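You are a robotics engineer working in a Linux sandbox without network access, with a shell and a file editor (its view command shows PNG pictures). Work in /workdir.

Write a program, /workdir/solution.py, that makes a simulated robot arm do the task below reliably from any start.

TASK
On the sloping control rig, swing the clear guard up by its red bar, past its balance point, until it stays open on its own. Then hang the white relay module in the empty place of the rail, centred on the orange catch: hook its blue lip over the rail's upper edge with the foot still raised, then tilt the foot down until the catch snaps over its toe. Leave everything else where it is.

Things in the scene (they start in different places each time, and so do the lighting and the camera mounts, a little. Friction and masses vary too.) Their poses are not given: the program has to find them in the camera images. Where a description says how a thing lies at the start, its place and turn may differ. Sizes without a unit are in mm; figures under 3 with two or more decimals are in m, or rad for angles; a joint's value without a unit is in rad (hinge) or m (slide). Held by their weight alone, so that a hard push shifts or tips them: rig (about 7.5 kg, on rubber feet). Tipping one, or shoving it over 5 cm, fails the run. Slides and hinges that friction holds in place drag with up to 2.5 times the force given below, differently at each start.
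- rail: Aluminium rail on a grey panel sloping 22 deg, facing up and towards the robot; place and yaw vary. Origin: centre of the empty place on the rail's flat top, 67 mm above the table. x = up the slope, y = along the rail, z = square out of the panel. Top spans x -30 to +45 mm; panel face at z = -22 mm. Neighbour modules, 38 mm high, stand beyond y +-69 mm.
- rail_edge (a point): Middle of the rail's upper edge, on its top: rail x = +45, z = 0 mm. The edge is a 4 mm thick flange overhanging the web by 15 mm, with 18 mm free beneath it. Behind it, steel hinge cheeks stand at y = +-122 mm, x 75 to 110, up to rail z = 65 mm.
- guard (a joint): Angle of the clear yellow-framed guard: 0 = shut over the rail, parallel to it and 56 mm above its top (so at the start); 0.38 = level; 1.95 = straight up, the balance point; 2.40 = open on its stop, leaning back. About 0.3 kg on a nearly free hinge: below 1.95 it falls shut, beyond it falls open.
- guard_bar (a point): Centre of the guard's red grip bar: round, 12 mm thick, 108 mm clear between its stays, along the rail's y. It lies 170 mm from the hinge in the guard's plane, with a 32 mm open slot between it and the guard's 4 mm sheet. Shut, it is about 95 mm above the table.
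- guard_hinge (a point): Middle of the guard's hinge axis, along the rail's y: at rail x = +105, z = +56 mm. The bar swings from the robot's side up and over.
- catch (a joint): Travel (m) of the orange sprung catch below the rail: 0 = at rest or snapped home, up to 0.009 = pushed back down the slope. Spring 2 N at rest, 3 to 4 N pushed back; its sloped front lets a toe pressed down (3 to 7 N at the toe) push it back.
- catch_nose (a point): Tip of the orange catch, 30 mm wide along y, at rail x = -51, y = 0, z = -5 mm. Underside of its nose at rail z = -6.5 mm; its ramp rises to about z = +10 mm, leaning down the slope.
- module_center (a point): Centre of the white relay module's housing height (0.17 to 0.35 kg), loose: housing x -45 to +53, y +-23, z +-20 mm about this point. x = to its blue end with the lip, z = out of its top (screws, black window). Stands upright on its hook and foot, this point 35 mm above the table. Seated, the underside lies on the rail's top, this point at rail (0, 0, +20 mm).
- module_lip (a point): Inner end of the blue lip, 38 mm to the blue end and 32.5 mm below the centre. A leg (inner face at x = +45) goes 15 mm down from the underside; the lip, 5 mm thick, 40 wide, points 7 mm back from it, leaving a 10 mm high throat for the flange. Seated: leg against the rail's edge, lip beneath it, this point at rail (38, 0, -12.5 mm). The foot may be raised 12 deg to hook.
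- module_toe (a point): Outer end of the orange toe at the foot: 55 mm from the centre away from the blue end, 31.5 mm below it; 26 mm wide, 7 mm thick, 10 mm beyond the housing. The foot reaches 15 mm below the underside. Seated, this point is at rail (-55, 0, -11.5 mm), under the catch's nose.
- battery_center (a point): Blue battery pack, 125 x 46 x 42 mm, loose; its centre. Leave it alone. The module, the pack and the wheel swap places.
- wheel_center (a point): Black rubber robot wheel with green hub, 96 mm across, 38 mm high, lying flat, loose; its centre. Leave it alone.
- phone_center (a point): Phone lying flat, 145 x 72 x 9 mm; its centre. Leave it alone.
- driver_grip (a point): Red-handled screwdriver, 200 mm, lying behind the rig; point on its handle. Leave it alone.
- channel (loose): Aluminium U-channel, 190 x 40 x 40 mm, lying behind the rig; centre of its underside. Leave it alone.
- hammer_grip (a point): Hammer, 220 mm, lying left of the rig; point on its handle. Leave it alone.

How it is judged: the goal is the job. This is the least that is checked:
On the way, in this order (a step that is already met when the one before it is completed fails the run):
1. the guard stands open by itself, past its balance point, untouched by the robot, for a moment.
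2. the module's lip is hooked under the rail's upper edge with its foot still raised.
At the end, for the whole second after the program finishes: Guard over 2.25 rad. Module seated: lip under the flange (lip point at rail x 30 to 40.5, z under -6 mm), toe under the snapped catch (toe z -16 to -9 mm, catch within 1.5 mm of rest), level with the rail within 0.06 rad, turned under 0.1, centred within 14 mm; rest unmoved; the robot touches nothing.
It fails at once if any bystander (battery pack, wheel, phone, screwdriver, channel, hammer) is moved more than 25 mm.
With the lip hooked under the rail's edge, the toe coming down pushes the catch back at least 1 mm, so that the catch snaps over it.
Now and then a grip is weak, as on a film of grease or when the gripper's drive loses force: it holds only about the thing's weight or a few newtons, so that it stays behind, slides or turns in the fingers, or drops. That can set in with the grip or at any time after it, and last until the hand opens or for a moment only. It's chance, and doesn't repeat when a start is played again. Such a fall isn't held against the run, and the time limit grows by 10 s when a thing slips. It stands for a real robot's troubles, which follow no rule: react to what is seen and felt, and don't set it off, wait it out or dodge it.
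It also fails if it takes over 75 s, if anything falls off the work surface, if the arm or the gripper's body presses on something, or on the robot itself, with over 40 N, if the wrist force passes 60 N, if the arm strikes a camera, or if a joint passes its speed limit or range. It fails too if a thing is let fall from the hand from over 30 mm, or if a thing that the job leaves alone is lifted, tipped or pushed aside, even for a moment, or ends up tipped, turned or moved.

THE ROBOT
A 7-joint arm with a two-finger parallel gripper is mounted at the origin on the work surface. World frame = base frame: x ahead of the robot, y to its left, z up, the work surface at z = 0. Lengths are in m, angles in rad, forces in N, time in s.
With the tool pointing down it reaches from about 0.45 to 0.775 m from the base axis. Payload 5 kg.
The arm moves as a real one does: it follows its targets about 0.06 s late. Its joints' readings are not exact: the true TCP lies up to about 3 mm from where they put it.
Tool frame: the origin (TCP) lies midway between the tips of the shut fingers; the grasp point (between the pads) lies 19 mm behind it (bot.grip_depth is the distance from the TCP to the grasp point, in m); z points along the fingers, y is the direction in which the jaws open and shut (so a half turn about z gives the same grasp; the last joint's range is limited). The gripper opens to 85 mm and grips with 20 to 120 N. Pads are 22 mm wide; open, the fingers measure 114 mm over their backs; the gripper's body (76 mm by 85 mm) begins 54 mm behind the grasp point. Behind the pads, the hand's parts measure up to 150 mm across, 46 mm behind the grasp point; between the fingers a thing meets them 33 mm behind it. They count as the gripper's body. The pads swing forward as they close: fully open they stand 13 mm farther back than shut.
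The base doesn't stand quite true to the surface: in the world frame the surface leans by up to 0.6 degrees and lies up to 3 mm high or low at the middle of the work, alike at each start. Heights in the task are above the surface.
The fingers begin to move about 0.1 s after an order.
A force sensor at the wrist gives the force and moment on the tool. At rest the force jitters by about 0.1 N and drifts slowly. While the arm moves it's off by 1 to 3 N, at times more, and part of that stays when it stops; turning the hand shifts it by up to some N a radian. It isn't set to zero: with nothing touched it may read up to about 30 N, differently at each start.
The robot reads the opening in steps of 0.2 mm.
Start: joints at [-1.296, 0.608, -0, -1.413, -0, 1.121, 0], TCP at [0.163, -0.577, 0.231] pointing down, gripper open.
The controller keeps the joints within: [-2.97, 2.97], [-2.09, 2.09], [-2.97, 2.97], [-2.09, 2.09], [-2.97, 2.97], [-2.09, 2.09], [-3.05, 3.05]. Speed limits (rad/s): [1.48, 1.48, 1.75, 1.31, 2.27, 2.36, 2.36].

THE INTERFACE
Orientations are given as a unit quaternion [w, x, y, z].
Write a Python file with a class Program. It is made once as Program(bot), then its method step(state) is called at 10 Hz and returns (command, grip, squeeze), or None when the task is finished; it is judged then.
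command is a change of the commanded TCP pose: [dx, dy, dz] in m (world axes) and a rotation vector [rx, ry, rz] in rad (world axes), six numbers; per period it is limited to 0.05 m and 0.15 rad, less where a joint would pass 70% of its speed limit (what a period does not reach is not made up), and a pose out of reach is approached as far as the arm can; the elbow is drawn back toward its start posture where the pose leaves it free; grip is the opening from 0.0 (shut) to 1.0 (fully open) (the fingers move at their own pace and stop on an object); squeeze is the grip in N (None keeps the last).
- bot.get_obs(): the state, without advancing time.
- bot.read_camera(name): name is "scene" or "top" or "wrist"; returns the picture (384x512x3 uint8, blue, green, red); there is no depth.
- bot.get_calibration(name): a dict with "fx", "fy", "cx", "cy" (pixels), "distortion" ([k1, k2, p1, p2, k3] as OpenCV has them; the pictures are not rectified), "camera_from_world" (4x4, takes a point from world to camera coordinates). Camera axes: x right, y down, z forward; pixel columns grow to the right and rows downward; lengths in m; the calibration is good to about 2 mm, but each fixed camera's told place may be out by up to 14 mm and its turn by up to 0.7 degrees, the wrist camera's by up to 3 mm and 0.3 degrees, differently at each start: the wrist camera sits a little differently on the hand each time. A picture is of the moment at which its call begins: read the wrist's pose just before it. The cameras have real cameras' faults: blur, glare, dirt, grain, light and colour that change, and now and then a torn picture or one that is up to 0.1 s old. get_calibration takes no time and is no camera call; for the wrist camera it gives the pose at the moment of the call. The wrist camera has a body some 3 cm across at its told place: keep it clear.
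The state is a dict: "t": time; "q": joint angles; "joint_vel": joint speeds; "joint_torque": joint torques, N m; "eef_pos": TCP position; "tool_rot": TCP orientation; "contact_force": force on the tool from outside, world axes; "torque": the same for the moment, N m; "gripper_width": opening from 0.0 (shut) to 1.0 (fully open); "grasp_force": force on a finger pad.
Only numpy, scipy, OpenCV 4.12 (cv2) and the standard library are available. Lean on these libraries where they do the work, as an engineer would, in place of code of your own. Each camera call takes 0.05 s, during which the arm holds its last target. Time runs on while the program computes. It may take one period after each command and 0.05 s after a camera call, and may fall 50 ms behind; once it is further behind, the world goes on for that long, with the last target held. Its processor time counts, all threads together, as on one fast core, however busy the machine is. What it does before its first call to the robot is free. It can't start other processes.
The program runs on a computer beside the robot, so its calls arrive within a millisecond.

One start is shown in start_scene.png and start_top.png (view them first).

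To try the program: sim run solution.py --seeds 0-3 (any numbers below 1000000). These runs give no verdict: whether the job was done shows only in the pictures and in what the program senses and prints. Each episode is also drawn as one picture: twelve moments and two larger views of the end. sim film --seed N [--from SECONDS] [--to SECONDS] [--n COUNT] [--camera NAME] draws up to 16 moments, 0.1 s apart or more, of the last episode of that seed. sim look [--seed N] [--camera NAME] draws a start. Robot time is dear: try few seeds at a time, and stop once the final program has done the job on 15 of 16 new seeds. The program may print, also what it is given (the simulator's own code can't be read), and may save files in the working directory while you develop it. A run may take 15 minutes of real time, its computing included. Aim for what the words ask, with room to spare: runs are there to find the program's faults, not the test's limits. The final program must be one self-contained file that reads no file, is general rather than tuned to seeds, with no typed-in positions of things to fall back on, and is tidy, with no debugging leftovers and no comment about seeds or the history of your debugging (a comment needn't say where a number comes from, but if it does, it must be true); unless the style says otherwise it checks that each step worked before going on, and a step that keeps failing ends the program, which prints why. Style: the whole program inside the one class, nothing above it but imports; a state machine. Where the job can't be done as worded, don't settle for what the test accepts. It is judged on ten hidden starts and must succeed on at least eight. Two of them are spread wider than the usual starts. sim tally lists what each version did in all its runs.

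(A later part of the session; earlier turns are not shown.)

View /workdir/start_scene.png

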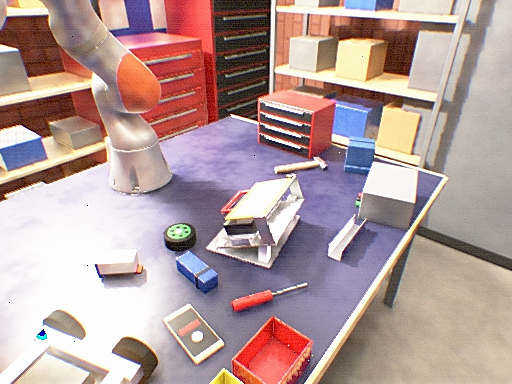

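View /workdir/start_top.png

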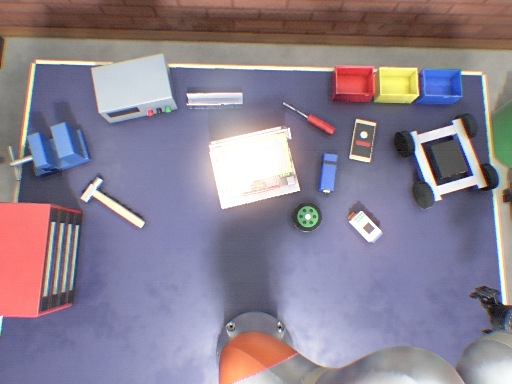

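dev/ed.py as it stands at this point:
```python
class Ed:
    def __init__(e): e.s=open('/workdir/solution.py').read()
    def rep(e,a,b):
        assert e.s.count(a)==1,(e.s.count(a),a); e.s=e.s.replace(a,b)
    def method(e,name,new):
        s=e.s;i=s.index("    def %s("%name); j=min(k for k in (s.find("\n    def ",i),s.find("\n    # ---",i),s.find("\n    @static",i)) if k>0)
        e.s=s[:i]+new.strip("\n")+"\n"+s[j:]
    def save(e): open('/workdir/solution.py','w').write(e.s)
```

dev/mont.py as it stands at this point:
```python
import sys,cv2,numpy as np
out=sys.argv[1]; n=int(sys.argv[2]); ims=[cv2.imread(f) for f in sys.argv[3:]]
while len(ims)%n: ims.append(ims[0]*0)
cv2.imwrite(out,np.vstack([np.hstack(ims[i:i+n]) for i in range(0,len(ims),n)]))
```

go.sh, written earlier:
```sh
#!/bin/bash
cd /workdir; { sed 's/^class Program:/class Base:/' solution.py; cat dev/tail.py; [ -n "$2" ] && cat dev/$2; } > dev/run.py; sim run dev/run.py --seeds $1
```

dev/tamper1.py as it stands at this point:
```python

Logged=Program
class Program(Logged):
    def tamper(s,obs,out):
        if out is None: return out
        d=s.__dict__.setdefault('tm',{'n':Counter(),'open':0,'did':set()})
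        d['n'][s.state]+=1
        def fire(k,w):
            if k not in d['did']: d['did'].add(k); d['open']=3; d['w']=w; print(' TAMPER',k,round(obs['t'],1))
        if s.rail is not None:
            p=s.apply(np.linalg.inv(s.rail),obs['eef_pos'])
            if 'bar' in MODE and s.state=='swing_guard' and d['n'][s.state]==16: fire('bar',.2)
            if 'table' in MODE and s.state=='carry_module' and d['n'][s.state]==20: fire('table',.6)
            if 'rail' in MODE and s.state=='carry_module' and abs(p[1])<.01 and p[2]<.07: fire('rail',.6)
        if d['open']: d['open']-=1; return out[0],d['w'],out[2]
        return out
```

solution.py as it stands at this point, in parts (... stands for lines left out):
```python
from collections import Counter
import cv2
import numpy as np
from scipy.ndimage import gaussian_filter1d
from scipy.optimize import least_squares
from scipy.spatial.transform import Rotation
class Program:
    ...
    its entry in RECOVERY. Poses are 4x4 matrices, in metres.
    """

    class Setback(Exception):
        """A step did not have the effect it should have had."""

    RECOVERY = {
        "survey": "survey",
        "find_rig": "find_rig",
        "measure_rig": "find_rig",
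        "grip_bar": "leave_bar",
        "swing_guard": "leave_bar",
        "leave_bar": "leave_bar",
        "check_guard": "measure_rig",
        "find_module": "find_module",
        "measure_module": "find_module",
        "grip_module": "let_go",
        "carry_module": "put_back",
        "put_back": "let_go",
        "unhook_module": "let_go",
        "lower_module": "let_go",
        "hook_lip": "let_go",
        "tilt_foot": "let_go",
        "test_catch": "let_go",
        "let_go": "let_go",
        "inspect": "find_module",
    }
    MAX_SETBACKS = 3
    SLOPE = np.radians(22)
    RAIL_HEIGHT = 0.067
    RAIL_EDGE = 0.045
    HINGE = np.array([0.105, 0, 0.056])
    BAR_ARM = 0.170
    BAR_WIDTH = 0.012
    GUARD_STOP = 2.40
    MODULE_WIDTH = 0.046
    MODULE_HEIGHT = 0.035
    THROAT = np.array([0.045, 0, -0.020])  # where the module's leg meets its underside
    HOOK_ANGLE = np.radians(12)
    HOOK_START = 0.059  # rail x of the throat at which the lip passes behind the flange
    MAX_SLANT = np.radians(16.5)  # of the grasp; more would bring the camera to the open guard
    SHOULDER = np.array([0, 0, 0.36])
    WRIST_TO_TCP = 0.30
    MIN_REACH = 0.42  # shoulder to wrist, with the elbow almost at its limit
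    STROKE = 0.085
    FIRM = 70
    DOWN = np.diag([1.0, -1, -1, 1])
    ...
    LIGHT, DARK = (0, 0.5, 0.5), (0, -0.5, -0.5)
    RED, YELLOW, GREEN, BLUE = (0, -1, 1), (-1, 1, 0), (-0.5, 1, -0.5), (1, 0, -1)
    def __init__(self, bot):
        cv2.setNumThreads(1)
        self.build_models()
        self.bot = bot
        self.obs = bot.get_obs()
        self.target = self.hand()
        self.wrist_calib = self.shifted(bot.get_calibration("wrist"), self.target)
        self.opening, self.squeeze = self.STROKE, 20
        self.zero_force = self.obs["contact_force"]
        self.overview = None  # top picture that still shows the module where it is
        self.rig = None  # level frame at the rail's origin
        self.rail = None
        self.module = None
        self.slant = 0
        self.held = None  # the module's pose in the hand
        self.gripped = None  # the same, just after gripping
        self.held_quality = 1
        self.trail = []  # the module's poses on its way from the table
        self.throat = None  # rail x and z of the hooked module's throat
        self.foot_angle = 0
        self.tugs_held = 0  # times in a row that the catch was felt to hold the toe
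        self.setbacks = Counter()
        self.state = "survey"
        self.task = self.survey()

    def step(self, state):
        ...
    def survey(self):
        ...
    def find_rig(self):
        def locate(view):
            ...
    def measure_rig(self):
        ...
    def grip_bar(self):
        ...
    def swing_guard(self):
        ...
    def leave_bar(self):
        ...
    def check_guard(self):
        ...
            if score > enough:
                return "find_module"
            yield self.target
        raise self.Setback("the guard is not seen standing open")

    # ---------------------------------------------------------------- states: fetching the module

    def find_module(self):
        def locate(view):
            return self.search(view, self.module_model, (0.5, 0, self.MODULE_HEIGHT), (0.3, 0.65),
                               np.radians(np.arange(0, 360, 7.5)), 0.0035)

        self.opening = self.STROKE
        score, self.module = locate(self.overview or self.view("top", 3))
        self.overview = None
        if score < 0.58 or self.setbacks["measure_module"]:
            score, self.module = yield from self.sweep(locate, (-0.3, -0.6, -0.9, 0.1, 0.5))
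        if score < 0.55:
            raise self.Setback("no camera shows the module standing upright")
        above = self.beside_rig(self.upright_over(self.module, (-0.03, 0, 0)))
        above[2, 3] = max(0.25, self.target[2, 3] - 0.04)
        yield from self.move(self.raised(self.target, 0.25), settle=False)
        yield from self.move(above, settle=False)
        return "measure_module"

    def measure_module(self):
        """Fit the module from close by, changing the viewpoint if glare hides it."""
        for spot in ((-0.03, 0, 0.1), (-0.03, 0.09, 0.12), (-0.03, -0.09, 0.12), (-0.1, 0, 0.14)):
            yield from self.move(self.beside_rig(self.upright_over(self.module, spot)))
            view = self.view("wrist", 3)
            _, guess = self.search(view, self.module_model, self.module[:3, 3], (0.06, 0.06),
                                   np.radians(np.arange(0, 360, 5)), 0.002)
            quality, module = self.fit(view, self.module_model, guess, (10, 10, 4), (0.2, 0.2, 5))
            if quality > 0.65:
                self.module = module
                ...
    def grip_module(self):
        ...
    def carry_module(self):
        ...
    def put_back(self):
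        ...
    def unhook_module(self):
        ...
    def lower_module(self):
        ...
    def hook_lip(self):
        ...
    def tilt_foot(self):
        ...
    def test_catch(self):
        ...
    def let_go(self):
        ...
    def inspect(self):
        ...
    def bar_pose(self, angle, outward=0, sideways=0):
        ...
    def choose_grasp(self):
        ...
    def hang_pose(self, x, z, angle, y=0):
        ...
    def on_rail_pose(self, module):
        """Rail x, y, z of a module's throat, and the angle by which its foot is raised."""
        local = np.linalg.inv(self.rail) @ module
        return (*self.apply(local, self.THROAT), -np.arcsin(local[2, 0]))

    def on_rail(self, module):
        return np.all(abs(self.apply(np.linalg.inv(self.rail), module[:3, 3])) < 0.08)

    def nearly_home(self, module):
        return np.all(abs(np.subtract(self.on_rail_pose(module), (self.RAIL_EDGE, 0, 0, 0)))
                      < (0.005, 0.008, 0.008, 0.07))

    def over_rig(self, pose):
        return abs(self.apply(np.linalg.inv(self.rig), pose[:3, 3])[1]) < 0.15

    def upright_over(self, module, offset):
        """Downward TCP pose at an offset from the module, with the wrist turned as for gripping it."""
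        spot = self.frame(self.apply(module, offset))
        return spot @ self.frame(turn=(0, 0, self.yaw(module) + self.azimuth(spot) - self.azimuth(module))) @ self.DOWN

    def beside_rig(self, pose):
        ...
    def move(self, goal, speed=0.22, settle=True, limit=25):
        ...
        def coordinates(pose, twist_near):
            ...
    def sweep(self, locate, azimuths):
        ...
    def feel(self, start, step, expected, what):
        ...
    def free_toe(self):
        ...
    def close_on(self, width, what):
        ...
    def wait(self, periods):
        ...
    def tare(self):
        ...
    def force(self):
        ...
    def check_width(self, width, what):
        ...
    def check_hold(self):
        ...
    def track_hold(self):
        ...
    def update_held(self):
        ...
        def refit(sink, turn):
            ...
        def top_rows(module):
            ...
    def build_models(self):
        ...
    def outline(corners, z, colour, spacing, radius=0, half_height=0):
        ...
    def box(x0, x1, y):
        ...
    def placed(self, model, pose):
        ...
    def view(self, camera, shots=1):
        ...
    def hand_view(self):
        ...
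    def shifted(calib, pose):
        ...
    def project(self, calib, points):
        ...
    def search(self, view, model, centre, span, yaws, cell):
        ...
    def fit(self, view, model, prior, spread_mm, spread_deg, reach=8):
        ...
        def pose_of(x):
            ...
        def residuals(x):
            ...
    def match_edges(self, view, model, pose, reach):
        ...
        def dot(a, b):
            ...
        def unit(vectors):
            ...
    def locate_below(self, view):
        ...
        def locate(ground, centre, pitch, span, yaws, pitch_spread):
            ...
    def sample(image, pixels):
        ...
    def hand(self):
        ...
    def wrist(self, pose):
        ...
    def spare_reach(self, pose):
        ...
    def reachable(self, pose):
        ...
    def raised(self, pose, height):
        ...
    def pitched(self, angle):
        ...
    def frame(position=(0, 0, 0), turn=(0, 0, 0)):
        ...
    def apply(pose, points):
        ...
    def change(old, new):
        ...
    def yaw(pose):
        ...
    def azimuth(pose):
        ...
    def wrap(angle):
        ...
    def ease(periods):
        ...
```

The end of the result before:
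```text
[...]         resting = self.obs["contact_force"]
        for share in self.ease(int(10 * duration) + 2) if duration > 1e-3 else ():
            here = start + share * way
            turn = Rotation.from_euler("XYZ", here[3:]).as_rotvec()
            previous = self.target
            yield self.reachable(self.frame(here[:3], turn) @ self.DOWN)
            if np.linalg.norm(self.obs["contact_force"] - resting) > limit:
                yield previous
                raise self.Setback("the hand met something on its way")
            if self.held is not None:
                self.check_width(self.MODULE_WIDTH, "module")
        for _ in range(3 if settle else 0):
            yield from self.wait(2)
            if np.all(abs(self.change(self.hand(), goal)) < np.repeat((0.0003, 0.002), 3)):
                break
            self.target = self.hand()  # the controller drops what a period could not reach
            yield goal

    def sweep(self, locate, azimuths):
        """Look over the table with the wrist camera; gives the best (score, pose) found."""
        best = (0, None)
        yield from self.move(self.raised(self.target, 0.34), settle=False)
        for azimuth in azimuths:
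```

```bash
cd /workdir/dev; python3 - <<'E'
from ed import Ed
e=Ed()
i=e.s.index("    def nearly_home("); j=e.s.index("    def over_rig("); e.s=e.s[:i]+e.s[j:]
e.rep('        "survey": "survey",\n','')
e.rep("# top picture that still shows the module where it is","# top view taken at the start")
e.rep("    FIRM = 70\n","    FIRM = 70  # N, the squeeze on the module\n")
e.rep('''        return spot @ self.frame(turn=(0, 0, self.yaw(module) + self.azimuth(spot) - self.azimuth(module))) @ self.DOWN
''','''        yaw = self.yaw(module) + self.azimuth(spot) - self.azimuth(module)
        return spot @ self.frame(turn=(0, 0, yaw)) @ self.DOWN
''')
e.save()
s=open('tamper1.py').read().replace("            if 'rail' in MODE","            if 'turn' in MODE and s.state=='carry_module' and d['n'][s.state]==28: fire('turn',.0459/.085); d['open']=2\n            if 'low' in MODE and s.state=='carry_module' and d['n'][s.state]==13: fire('low',.6)\n            if 'rail' in MODE")
open('tC.py','w').write(s+"MODE=('turn',)\n");open('tD.py','w').write(s+"MODE=('low',)\n")
E
./go.sh 100 tC.py; ./go.sh 29 tD.py
```

```text
seed 100: stopped at 75.00 s: out of time (75.0 s, 1.94 s of it while the program computed)
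  peaks (forces smoothed over 0.04 s; joint_speed as a share of its limit): {'wrist_N': 24.04, 'joint_speed': 0.69}
  printed:
     fit survey 1.0 [-1.7, 0.2, 0.0, 0.0, 0.0, 0.0]
     fit measure_rig 0.94 [474.1, 195.6, 61.9, -5.5, -22.0, -0.2]
     fit measure_module 1.0 [509.9, -305.5, 32.8, 75.9, -0.0, -0.0]
     fit grip_module 0.8 [4.3, -0.6, -15.0, -0.1, 3.0, -180.0]
     TAMPER turn 24.8
    25.2 s, carry_module: the module is not between the pads
     below 0.44 [ -13.  -123.5  -54.7  384. ] [-47.2, -123.6, -19.3, 0.2, 22.0, 0.1] throat False 0
     below 0.44 [ -10.8 -126.5  -51.   383.8] [-45.0, -125.4, -15.6, -1.5, 22.0, -0.6] throat False 0
     below 0.42 [ -10.8 -126.5  -51.   383.9] [-45.0, -125.5, -15.6, -1.4, 22.0, -0.5] throat False 0
     below 0.39 [ -98.2 -261.5  -24.5 -374. ] [-50.1, -251.6, -22.4, -166.3, -21.4, -5.1] throat False 0
    29.0 s, inspect: the module is not seen below the hand
     fit measure_module 0.3 [436.0, -75.1, 22.6, -82.3, -0.0, 0.0]
     fit measure_module 0.41 [411.3, -48.4, 25.0, 9.1, -0.0, 0.0]
     fit measure_module 0.27 [434.9, -86.8, 43.4, -87.8, -0.0, 0.0]
     fit measure_module 0.32 [435.0, -77.5, 35.7, -88.0, -0.0, -0.0]
    45.0 s, measure_module: the wrist camera does not show the module
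     fit measure_module 0.3 [435.9, -75.1, 22.8, -82.4, -0.0, 0.0]
     fit measure_module 0.41 [411.2, -48.4, 25.0, 9.0, -0.0, 0.0]
     fit measure_module 0.29 [435.0, -86.0, 42.2, -86.6, -0.0, 0.0]
     fit measure_module 0.32 [434.9, -77.7, 36.6, -88.5, -0.0, 0.0]
    61.1 s, measure_module: the wrist camera does not show the module
     fit measure_module 0.3 [435.9, -75.2, 22.8, -82.5, -0.0, 0.0]
seed 100 drawn, picture: /workdir/pics/film_31_100.png
1 run
seed 29: stopped at 75.00 s: out of time (75.0 s, 1.47 s of it while the program computed)
  peaks (forces smoothed over 0.04 s; joint_speed as a share of its limit): {'wrist_N': 20.75, 'joint_speed': 0.7}
  printed:
     fit survey 1.0 [-1.8, 1.0, 0.0, 0.0, 0.0, 0.0]
     fit measure_rig 0.92 [591.2, 39.3, 62.9, 1.2, -22.0, 0.3]
     fit measure_module 1.0 [516.6, -452.5, 34.3, 9.9, -0.0, -0.0]
     fit grip_module 0.8 [-0.9, -0.7, -16.2, -0.1, 0.0, -180.0]
     TAMPER low 21.6
    21.9 s, carry_module: the module is not between the pads
     below 0.41 [-103.6 -495.3   -3.9 -377.1] [-55.1, -487.0, -1.9, -168.6, -21.6, -4.2] throat False 0
     below 0.36 [-112.7 -503.2  -16.7 -378.7] [-64.0, -495.9, -14.8, -170.0, -21.7, -3.7] throat False 0
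     below 0.42 [ -81.5 -236.   -11.8 -182. ] [-53.9, -275.4, -1.4, 117.1, -10.4, 19.5] throat False 0
     below 0.44 [-106.  -495.6   -1.4 -377.5] [-57.4, -487.6, 0.5, -168.9, -21.6, -4.1] throat False 0
    26.0 s, inspect: the module is not seen below the hand
     fit measure_module 0.32 [657.3, -351.7, 26.9, -20.3, -0.0, -0.0]
     fit measure_module 0.26 [651.9, -362.1, 31.4, -21.3, 0.0, 0.0]
     fit measure_module 0.21 [663.3, -342.4, 28.0, -22.5, 0.0, -0.0]
     fit measure_module 0.29 [659.5, -354.1, 28.0, -23.7, -0.0, -0.0]
    36.9 s, measure_module: the wrist camera does not show the module
     fit measure_module 0.08 [568.5, 37.7, 34.9, -87.0, 0.0, 0.0]
     fit measure_module 0.39 [555.3, -43.0, 31.6, -122.6, 0.0, 0.0]
     fit measure_module 0.42 [524.6, 10.7, 12.8, 89.4, 0.0, 0.0]
     fit measure_module 0.0 [536.5, 60.0, 35.0, 110.0, 0.0, 0.0]
    57.9 s, measure_module: the wrist camera does not show the module
     fit measure_module 0.0 [570.5, 42.0, 35.0, 90.0, 0.0, 0.0]
     fit measure_module 0.44 [559.0, -50.5, 37.2, -153.5, -0.0, 0.0]
seed 29 drawn, picture: /workdir/pics/film_32_29.png
1 run
```

```bash
cd /workdir; sim film --seed 29 --from 21.5 --to 22.6 --n 12 --camera wrist; sim film --seed 100 --from 24.7 --to 25.8 --n 12 --camera wrist; ls -t pics | head -2; python3 dev/mont.py dev/a.png 1 $(ls -t pics/part* | head -2)
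```

View /workdir/dev/a.png

```text
picture: /workdir/pics/part_4_29.png
picture: /workdir/pics/part_5_100.png
part_5_100.png
part_4_29.png
```

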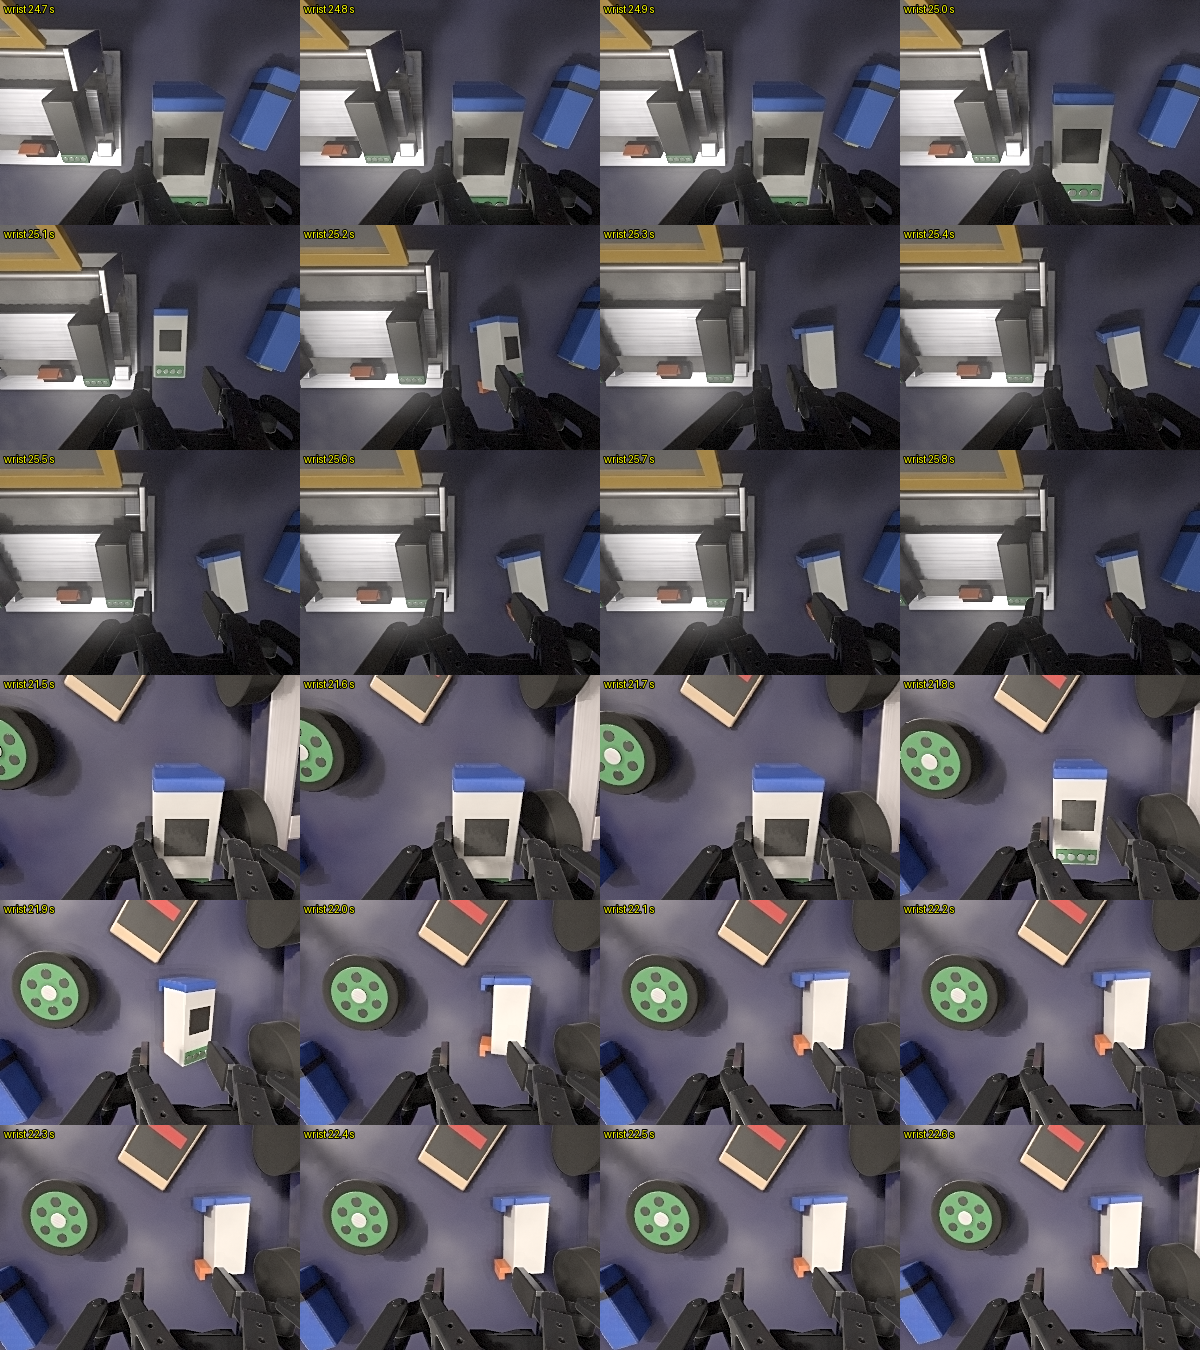

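```bash
cd /workdir/dev; python3 - <<'E'
from ed import Ed
e=Ed()
e.method("find_module",'''
    def find_module(self):
        """Find the module in the overview, or else, or if it has moved since, with the wrist camera."""
        def locate(view):
            return self.search(view, self.module_model, (0.5, 0, self.MODULE_HEIGHT), (0.3, 0.65),
                               np.radians(np.arange(0, 360, 7.5)), 0.0035)

        def locate_and_fit(view):
            return self.fit(view, self.module_model, locate(view)[1], (10, 10, 0), (0, 0, 5))

        self.opening = self.STROKE
        score, self.module = locate(self.overview) if self.overview else (0, None)
        self.overview = None
        if score < 0.58 or self.over_rig(self.module):
            score, self.module = yield from self.sweep(locate_and_fit, (-0.3, -0.6, -0.9, 0.1, 0.5))
            if score < 0.65 or self.over_rig(self.module):
                raise self.Setback("no camera shows the module standing upright on the table")
        above = self.beside_rig(self.upright_over(self.module, (-0.03, 0, 0)))
        above[2, 3] = max(0.25, self.target[2, 3] - 0.04)
        yield from self.move(self.raised(self.target, 0.25), settle=False)
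        yield from self.move(above, settle=False)
        return "measure_module"
''')
e.rep("return abs(self.apply(np.linalg.inv(self.rig), pose[:3, 3])[1]) < 0.15","return np.all(abs(self.apply(np.linalg.inv(self.rig), pose[:3, 3])[:2]) < (0.12, 0.15))")
e.save()
E
./go.sh 29 tD.py | grep -v below; ./go.sh 11,45
```

```text
seed 29: ran (62.79 s, 1.79 s of it while the program computed)
  peaks (forces smoothed over 0.04 s; joint_speed as a share of its limit): {'wrist_N': 21.37, 'joint_speed': 0.61}
  printed:
     fit survey 1.0 [-1.8, 1.0, 0.0, 0.0, 0.0, 0.0]
     fit measure_rig 0.93 [591.2, 39.3, 63.0, 1.2, -22.0, 0.3]
     fit measure_module 1.0 [516.5, -452.5, 34.2, 9.9, -0.0, -0.0]
    20.3 s, grip_module: the grip does not build up its force
     fit measure_module 1.0 [516.3, -452.1, 34.2, 10.1, -0.0, -0.0]
     fit grip_module 0.8 [-0.6, -0.7, -16.5, -0.1, 0.0, -180.0]
     TAMPER low 26.9
    27.2 s, carry_module: the module is not between the pads
     fit locate_and_fit 0.45 [529.7, -8.2, 35.0, 85.4, 0.0, 0.0]
     fit locate_and_fit 0.47 [524.6, 1.7, 35.0, -86.3, 0.0, 0.0]
     fit locate_and_fit 0.41 [627.3, -383.4, 35.0, 154.2, 0.0, 0.0]
     fit locate_and_fit 0.44 [533.0, 13.1, 35.0, 89.5, 0.0, 0.0]
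     fit locate_and_fit 0.09 [752.4, 33.2, 35.0, -46.6, 0.0, 0.0]
    41.0 s, find_module: no camera shows the module standing upright on the table
     fit locate_and_fit 0.33 [660.0, -330.1, 35.0, 154.6, 0.0, 0.0]
     fit locate_and_fit 0.5 [524.3, 2.6, 35.0, -85.3, 0.0, 0.0]
     fit locate_and_fit 0.44 [627.3, -383.4, 35.0, 154.5, 0.0, 0.0]
     fit locate_and_fit 0.38 [534.2, 13.7, 35.0, 86.3, 0.0, 0.0]
     fit locate_and_fit 0.09 [739.4, 31.9, 35.0, -63.2, 0.0, 0.0]
    51.0 s, find_module: no camera shows the module standing upright on the table
     fit locate_and_fit 0.42 [530.3, -6.8, 35.0, 84.5, 0.0, 0.0]
     fit locate_and_fit 0.38 [523.9, -0.8, 35.0, -86.1, 0.0, 0.0]
     fit locate_and_fit 0.36 [627.4, -383.7, 35.0, 154.5, 0.0, 0.0]
     fit locate_and_fit 0.45 [532.7, 13.2, 35.0, 90.1, 0.0, 0.0]
     fit locate_and_fit 0.06 [755.2, 35.2, 35.0, -43.3, 0.0, 0.0]
    61.1 s, find_module: no camera shows the module standing upright on the table
    Giving up: find_module keeps failing (no camera shows the module standing upright on the table).
    survey@0.0 (0.97) measure_rig@0.1 grip_bar@4.1 swing_guard@6.8 leave_bar@12.1 (0.72) (0.82) find_module@13.3 measure_module@16.1 grip_module@17.3 let_go@20.3 inspect@21.6 measure_module@21.8 grip_module@22.5 carry_module@25.5 let_go@27.2 inspect@28.5 find_module@31.3 (0.58) (0.61) (0.51) (0.52) (0.52) (0.57) (0.60) (0.52) (0.51) (0.51) (0.57) (0.59) (0.53) (0.52) (0.53)
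     peaks {'grip_bar': 14, 'swing_guard': 20} qmax [1.3  1.07 0.26 2.01 0.12 1.41 1.74] hold q>=0.80 d<=0.4 a<=0.4 log 30256
seed 29 drawn, picture: /workdir/pics/film_33_29.png
1 run
seed 11: ran (45.1 s, 0.45 s of it while the program computed)
  peaks (forces smoothed over 0.04 s; joint_speed as a share of its limit): {'wrist_N': 24.99, 'joint_speed': 0.64}
  printed:
     fit survey 0.79 [-1.5, 0.8, 0.0, 0.0, 0.0, 0.0]
     fit measure_rig 0.96 [545.1, 148.5, 60.6, -5.7, -22.0, -0.1]
     fit locate_and_fit 0.94 [369.0, -328.5, 35.0, -135.3, 0.0, 0.0]
     fit measure_module 1.0 [365.0, -326.8, 31.4, -135.0, -0.0, -0.0]
     fit grip_module 0.83 [-0.2, 0.3, -16.3, -0.0, 0.0, -180.0]
     below 0.91 [ 47.2  -0.4   0.8 -14.3] [1.9, -0.4, 20.1, -0.0, -0.8, 0.0] throat [45.7  0. ] -0.007
    Done: the guard is open and the module is latched on the rail.
    survey@0.0 (0.14) find_rig@0.1 (0.71) measure_rig@3.8 grip_bar@6.1 swing_guard@8.8 leave_bar@13.9 (0.77) (0.54) find_module@15.2 (0.64) measure_module@20.2 grip_module@21.3 carry_module@24.2 lower_module@30.2 [59.  -3.3] hook_lip@32.4 [46.4  1. ] [47.  -0.8] tilt_foot@36.5 test_catch@41.3 let_go@42.0 inspect@43.3 done@43.5
     peaks {'grip_bar': 10, 'swing_guard': 27, 'hook_lip': 21, 'test_catch': 13} qmax [1.3  0.77 0.43 2.04 0.35 1.36 2.22] hold q>=0.66 d<=2.1 a<=0.8 log 2478
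seed 45: ran (41.74 s, 0.44 s of it while the program computed)
  peaks (forces smoothed over 0.04 s; joint_speed as a share of its limit): {'wrist_N': 22.62, 'joint_speed': 0.69}
  printed:
     fit survey 0.75 [-0.8, -0.5, 0.0, 0.0, 0.0, 0.0]
     fit measure_rig 0.93 [625.4, 111.4, 61.3, 16.8, -22.0, -0.3]
     fit locate_and_fit 1.0 [499.3, -246.4, 35.0, 77.3, 0.0, 0.0]
     fit measure_module 1.0 [498.5, -245.3, 31.6, 77.2, -0.0, -0.0]
     fit grip_module 0.8 [-0.5, 0.2, -15.8, -0.1, -0.0, -180.0]
     below 0.97 [45.1 -1.2 -2.7  7.2] [0.2, -0.9, 17.6, -0.3, 0.4, -0.0] throat [45.7 -0.2] -0.007
    Done: the guard is open and the module is latched on the rail.
    survey@0.0 (0.68) measure_rig@0.1 grip_bar@4.4 swing_guard@7.0 leave_bar@12.2 (0.71) (0.54) find_module@13.6 (0.96) measure_module@17.9 grip_module@18.9 carry_module@22.0 lower_module@26.8 [58.9 -3.8] hook_lip@29.1 [46.3  0.4] [47. -1.] tilt_foot@33.1 test_catch@37.9 let_go@38.5 inspect@39.9 done@40.0
     peaks {'swing_guard': 22, 'hook_lip': 20, 'test_catch': 12} qmax [1.3  0.86 0.24 1.89 0.23 1.34 1.78] hold q>=0.69 d<=0.6 a<=0.2 log 2479
seed 11 drawn, picture: /workdir/pics/film_35_11.png
seed 45 drawn, picture: /workdir/pics/film_35_45.png
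2 run
```

```bash
cd /workdir; md5sum solution.py; sim run solution.py --seeds 1000-1007
```

```text
a98caa1548c317d3bb9a7bd0f1334869  solution.py
seed 1000: ran (40.51 s, 0.21 s of it while the program computed)
  peaks (forces smoothed over 0.04 s; joint_speed as a share of its limit): {'wrist_N': 20.83, 'joint_speed': 0.56}
  printed:
    Done: the guard is open and the module is latched on the rail.
seed 1001: ran (45.99 s, 0.34 s of it while the program computed)
  peaks (forces smoothed over 0.04 s; joint_speed as a share of its limit): {'wrist_N': 22.08, 'joint_speed': 0.68}
  printed:
    Done: the guard is open and the module is latched on the rail.
seed 1002: ran (53.03 s, 0.53 s of it while the program computed)
  peaks (forces smoothed over 0.04 s; joint_speed as a share of its limit): {'wrist_N': 18.14, 'joint_speed': 0.66}
  printed:
    39.3 s, test_catch: the catch is not felt to hold the toe
    43.9 s, grip_module: the grip does not build up its force
    Done: the guard is open and the module is latched on the rail.
seed 1003: ran (39.58 s, 0.23 s of it while the program computed)
  peaks (forces smoothed over 0.04 s; joint_speed as a share of its limit): {'wrist_N': 24.95, 'joint_speed': 0.5}
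  printed:
    Done: the guard is open and the module is latched on the rail.
seed 1004: ran (40.26 s, 0.26 s of it while the program computed)
  peaks (forces smoothed over 0.04 s; joint_speed as a share of its limit): {'wrist_N': 20.18, 'joint_speed': 0.61}
  printed:
    Done: the guard is open and the module is latched on the rail.
seed 1005: ran (41.47 s, 0.22 s of it while the program computed)
  peaks (forces smoothed over 0.04 s; joint_speed as a share of its limit): {'wrist_N': 20.2, 'joint_speed': 0.54}
  printed:
    Done: the guard is open and the module is latched on the rail.
seed 1006: ran (39.96 s, 0.26 s of it while the program computed)
  peaks (forces smoothed over 0.04 s; joint_speed as a share of its limit): {'wrist_N': 19.15, 'joint_speed': 0.66}
  printed:
    Done: the guard is open and the module is latched on the rail.
seed 1007: ran (44.13 s, 0.23 s of it while the program computed)
  peaks (forces smoothed over 0.04 s; joint_speed as a share of its limit): {'wrist_N': 19.21, 'joint_speed': 0.62}
  printed:
    Done: the guard is open and the module is latched on the rail.
seed 1000 drawn, picture: /workdir/pics/film_43_1000.png
seed 1001 drawn, picture: /workdir/pics/film_43_1001.png
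seed 1002 drawn, picture: /workdir/pics/film_43_1002.png
seed 1003 drawn, picture: /workdir/pics/film_43_1003.png
seed 1004 drawn, picture: /workdir/pics/film_43_1004.png
seed 1005 drawn, picture: /workdir/pics/film_43_1005.png
seed 1006 drawn, picture: /workdir/pics/film_43_1006.png
seed 1007 drawn, picture: /workdir/pics/film_43_1007.png
8 run
```

```bash
cd /workdir; sim run solution.py --seeds 1008-1015 | grep -v -e drawn -e printed:; sim tally; python3 - <<'E'
import cv2,glob,numpy as np
ims=[]
for s in range(1000,1016):
    im=cv2.imread(glob.glob(f'pics/film_*_{s}.png')[0])[675:]
    im=np.hstack([im[:,110:590],im[40:265,180:310+60].repeat(2,0).repeat(2,1)])
    ims.append(cv2.putText(cv2.resize(im,None,fx=.58,fy=.58,interpolation=cv2.INTER_AREA),str(s),(5,30),0,.6,(0,255,0),2))
cv2.imwrite('dev/a.png',np.vstack([np.hstack(ims[i:i+4]) for i in range(0,16,4)]))
E
```

View /workdir/dev/a.png

```text
seed 1008: ran (40.97 s, 0.32 s of it while the program computed)
  peaks (forces smoothed over 0.04 s; joint_speed as a share of its limit): {'wrist_N': 25.46, 'joint_speed': 0.69}
    Done: the guard is open and the module is latched on the rail.
seed 1009: ran (42.8 s, 0.3 s of it while the program computed)
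  peaks (forces smoothed over 0.04 s; joint_speed as a share of its limit): {'wrist_N': 20.74, 'joint_speed': 0.69}
    Done: the guard is open and the module is latched on the rail.
seed 1010: ran (45.32 s, 0.52 s of it while the program computed)
  peaks (forces smoothed over 0.04 s; joint_speed as a share of its limit): {'wrist_N': 21.42, 'joint_speed': 0.53}
    19.4 s, grip_module: the grip does not build up its force
    Done: the guard is open and the module is latched on the rail.
seed 1011: ran (42.98 s, 0.23 s of it while the program computed)
  peaks (forces smoothed over 0.04 s; joint_speed as a share of its limit): {'wrist_N': 22.77, 'joint_speed': 0.63}
    Done: the guard is open and the module is latched on the rail.
seed 1012: ran (40.48 s, 0.23 s of it while the program computed)
  peaks (forces smoothed over 0.04 s; joint_speed as a share of its limit): {'wrist_N': 25.0, 'joint_speed': 0.49}
    Done: the guard is open and the module is latched on the rail.
seed 1013: ran (39.28 s, 0.23 s of it while the program computed)
  peaks (forces smoothed over 0.04 s; joint_speed as a share of its limit): {'wrist_N': 23.76, 'joint_speed': 0.62}
    Done: the guard is open and the module is latched on the rail.
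seed 1014: ran (40.93 s, 0.23 s of it while the program computed)
  peaks (forces smoothed over 0.04 s; joint_speed as a share of its limit): {'wrist_N': 25.34, 'joint_speed': 0.46}
    Done: the guard is open and the module is latched on the rail.
seed 1015: ran (60.58 s, 0.23 s of it while the program computed)
  peaks (forces smoothed over 0.04 s; joint_speed as a share of its limit): {'wrist_N': 22.73, 'joint_speed': 0.54}
    26.1 s, carry_module: the module has slipped in the fingers
    Done: the guard is open and the module is latched on the rail.
8 run
versions 1-5: 12 runs
version 6, dev/probe2.py: 1 runs, on seeds 0; peak wrist force 4 N, highest fall 0 mm, largest shift of a thing to be left alone 0 mm
version 7, dev/run.py: 4 runs, on seeds 18,100-102; peak wrist force 27 N, highest fall 0 mm, largest shift of a thing to be left alone 0 mm
version 8, dev/run.py: 1 runs, on seeds 102; peak wrist force 27 N, highest fall 34 mm, largest shift of a thing to be left alone 0 mm
version 9, dev/run.py: 1 runs, on seeds 103; peak wrist force 65 N, highest fall 10 mm, largest shift of a thing to be left alone 0 mm
version 10, dev/run.py: 2 runs, on seeds 101,103; peak wrist force 38 N, highest fall 15 mm, largest shift of a thing to be left alone 0 mm
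version 11, dev/run.py: 1 runs, on seeds 101; peak wrist force 22 N, highest fall 15 mm, largest shift of a thing to be left alone 0 mm
version 12, dev/run.py: 8 runs, on seeds 200-207; peak wrist force 51 N, highest fall 0 mm, largest shift of a thing to be left alone 0 mm
version 13, dev/run.py: 1 runs, on seeds 100; peak wrist force 24 N, highest fall 87 mm, largest shift of a thing to be left alone 0 mm
version 14, dev/run.py: 1 runs, on seeds 29; peak wrist force 21 N, highest fall 57 mm, largest shift of a thing to be left alone 0 mm
version 15, dev/run.py: 1 runs, on seeds 29; peak wrist force 21 N, highest fall 53 mm, largest shift of a thing to be left alone 0 mm
version 16, dev/run.py: 2 runs, on seeds 11,45; peak wrist force 25 N, highest fall 0 mm, largest shift of a thing to be left alone 0 mm
version 17, solution.py as it stands: 16 runs, on seeds 1000-1015; peak wrist force 26 N, highest fall 0 mm, largest shift of a thing to be left alone 0 mm
```

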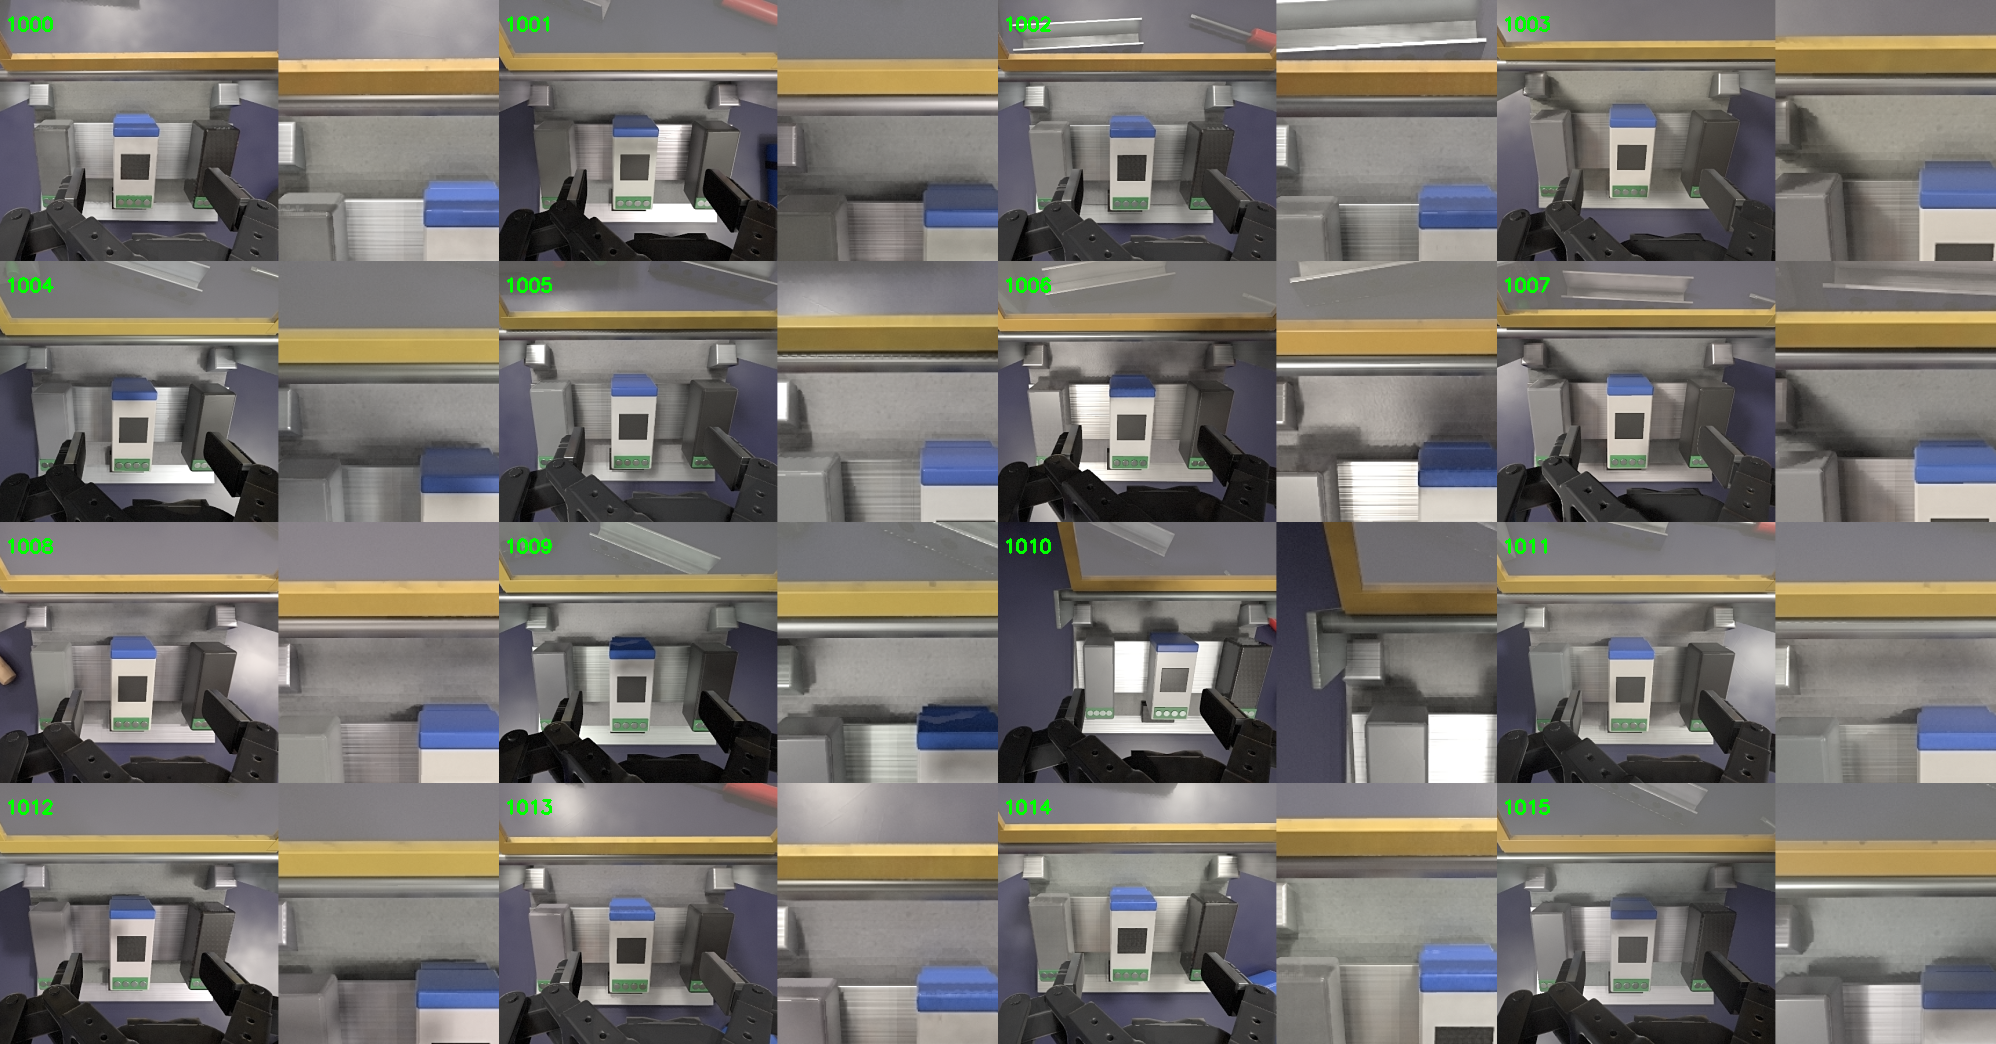

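```bash
cd /workdir; md5sum solution.py; python3 - <<'E'
import ast,re
s=open('solution.py').read();t=ast.parse(s)
print([type(n).__name__ for n in t.body])
print('unused:',[n.name for n in t.body[-1].body if isinstance(n,ast.FunctionDef) and len(re.findall(r'\b'+n.name+r'\b',s))<2])
print(re.findall(r'seed|debug|open\(|pickle',s))
E
```

```text
a98caa1548c317d3bb9a7bd0f1334869  solution.py
['ImportFrom', 'Import', 'Import', 'ImportFrom', 'ImportFrom', 'ImportFrom', 'ClassDef']
unused: ['__init__']
[]
```

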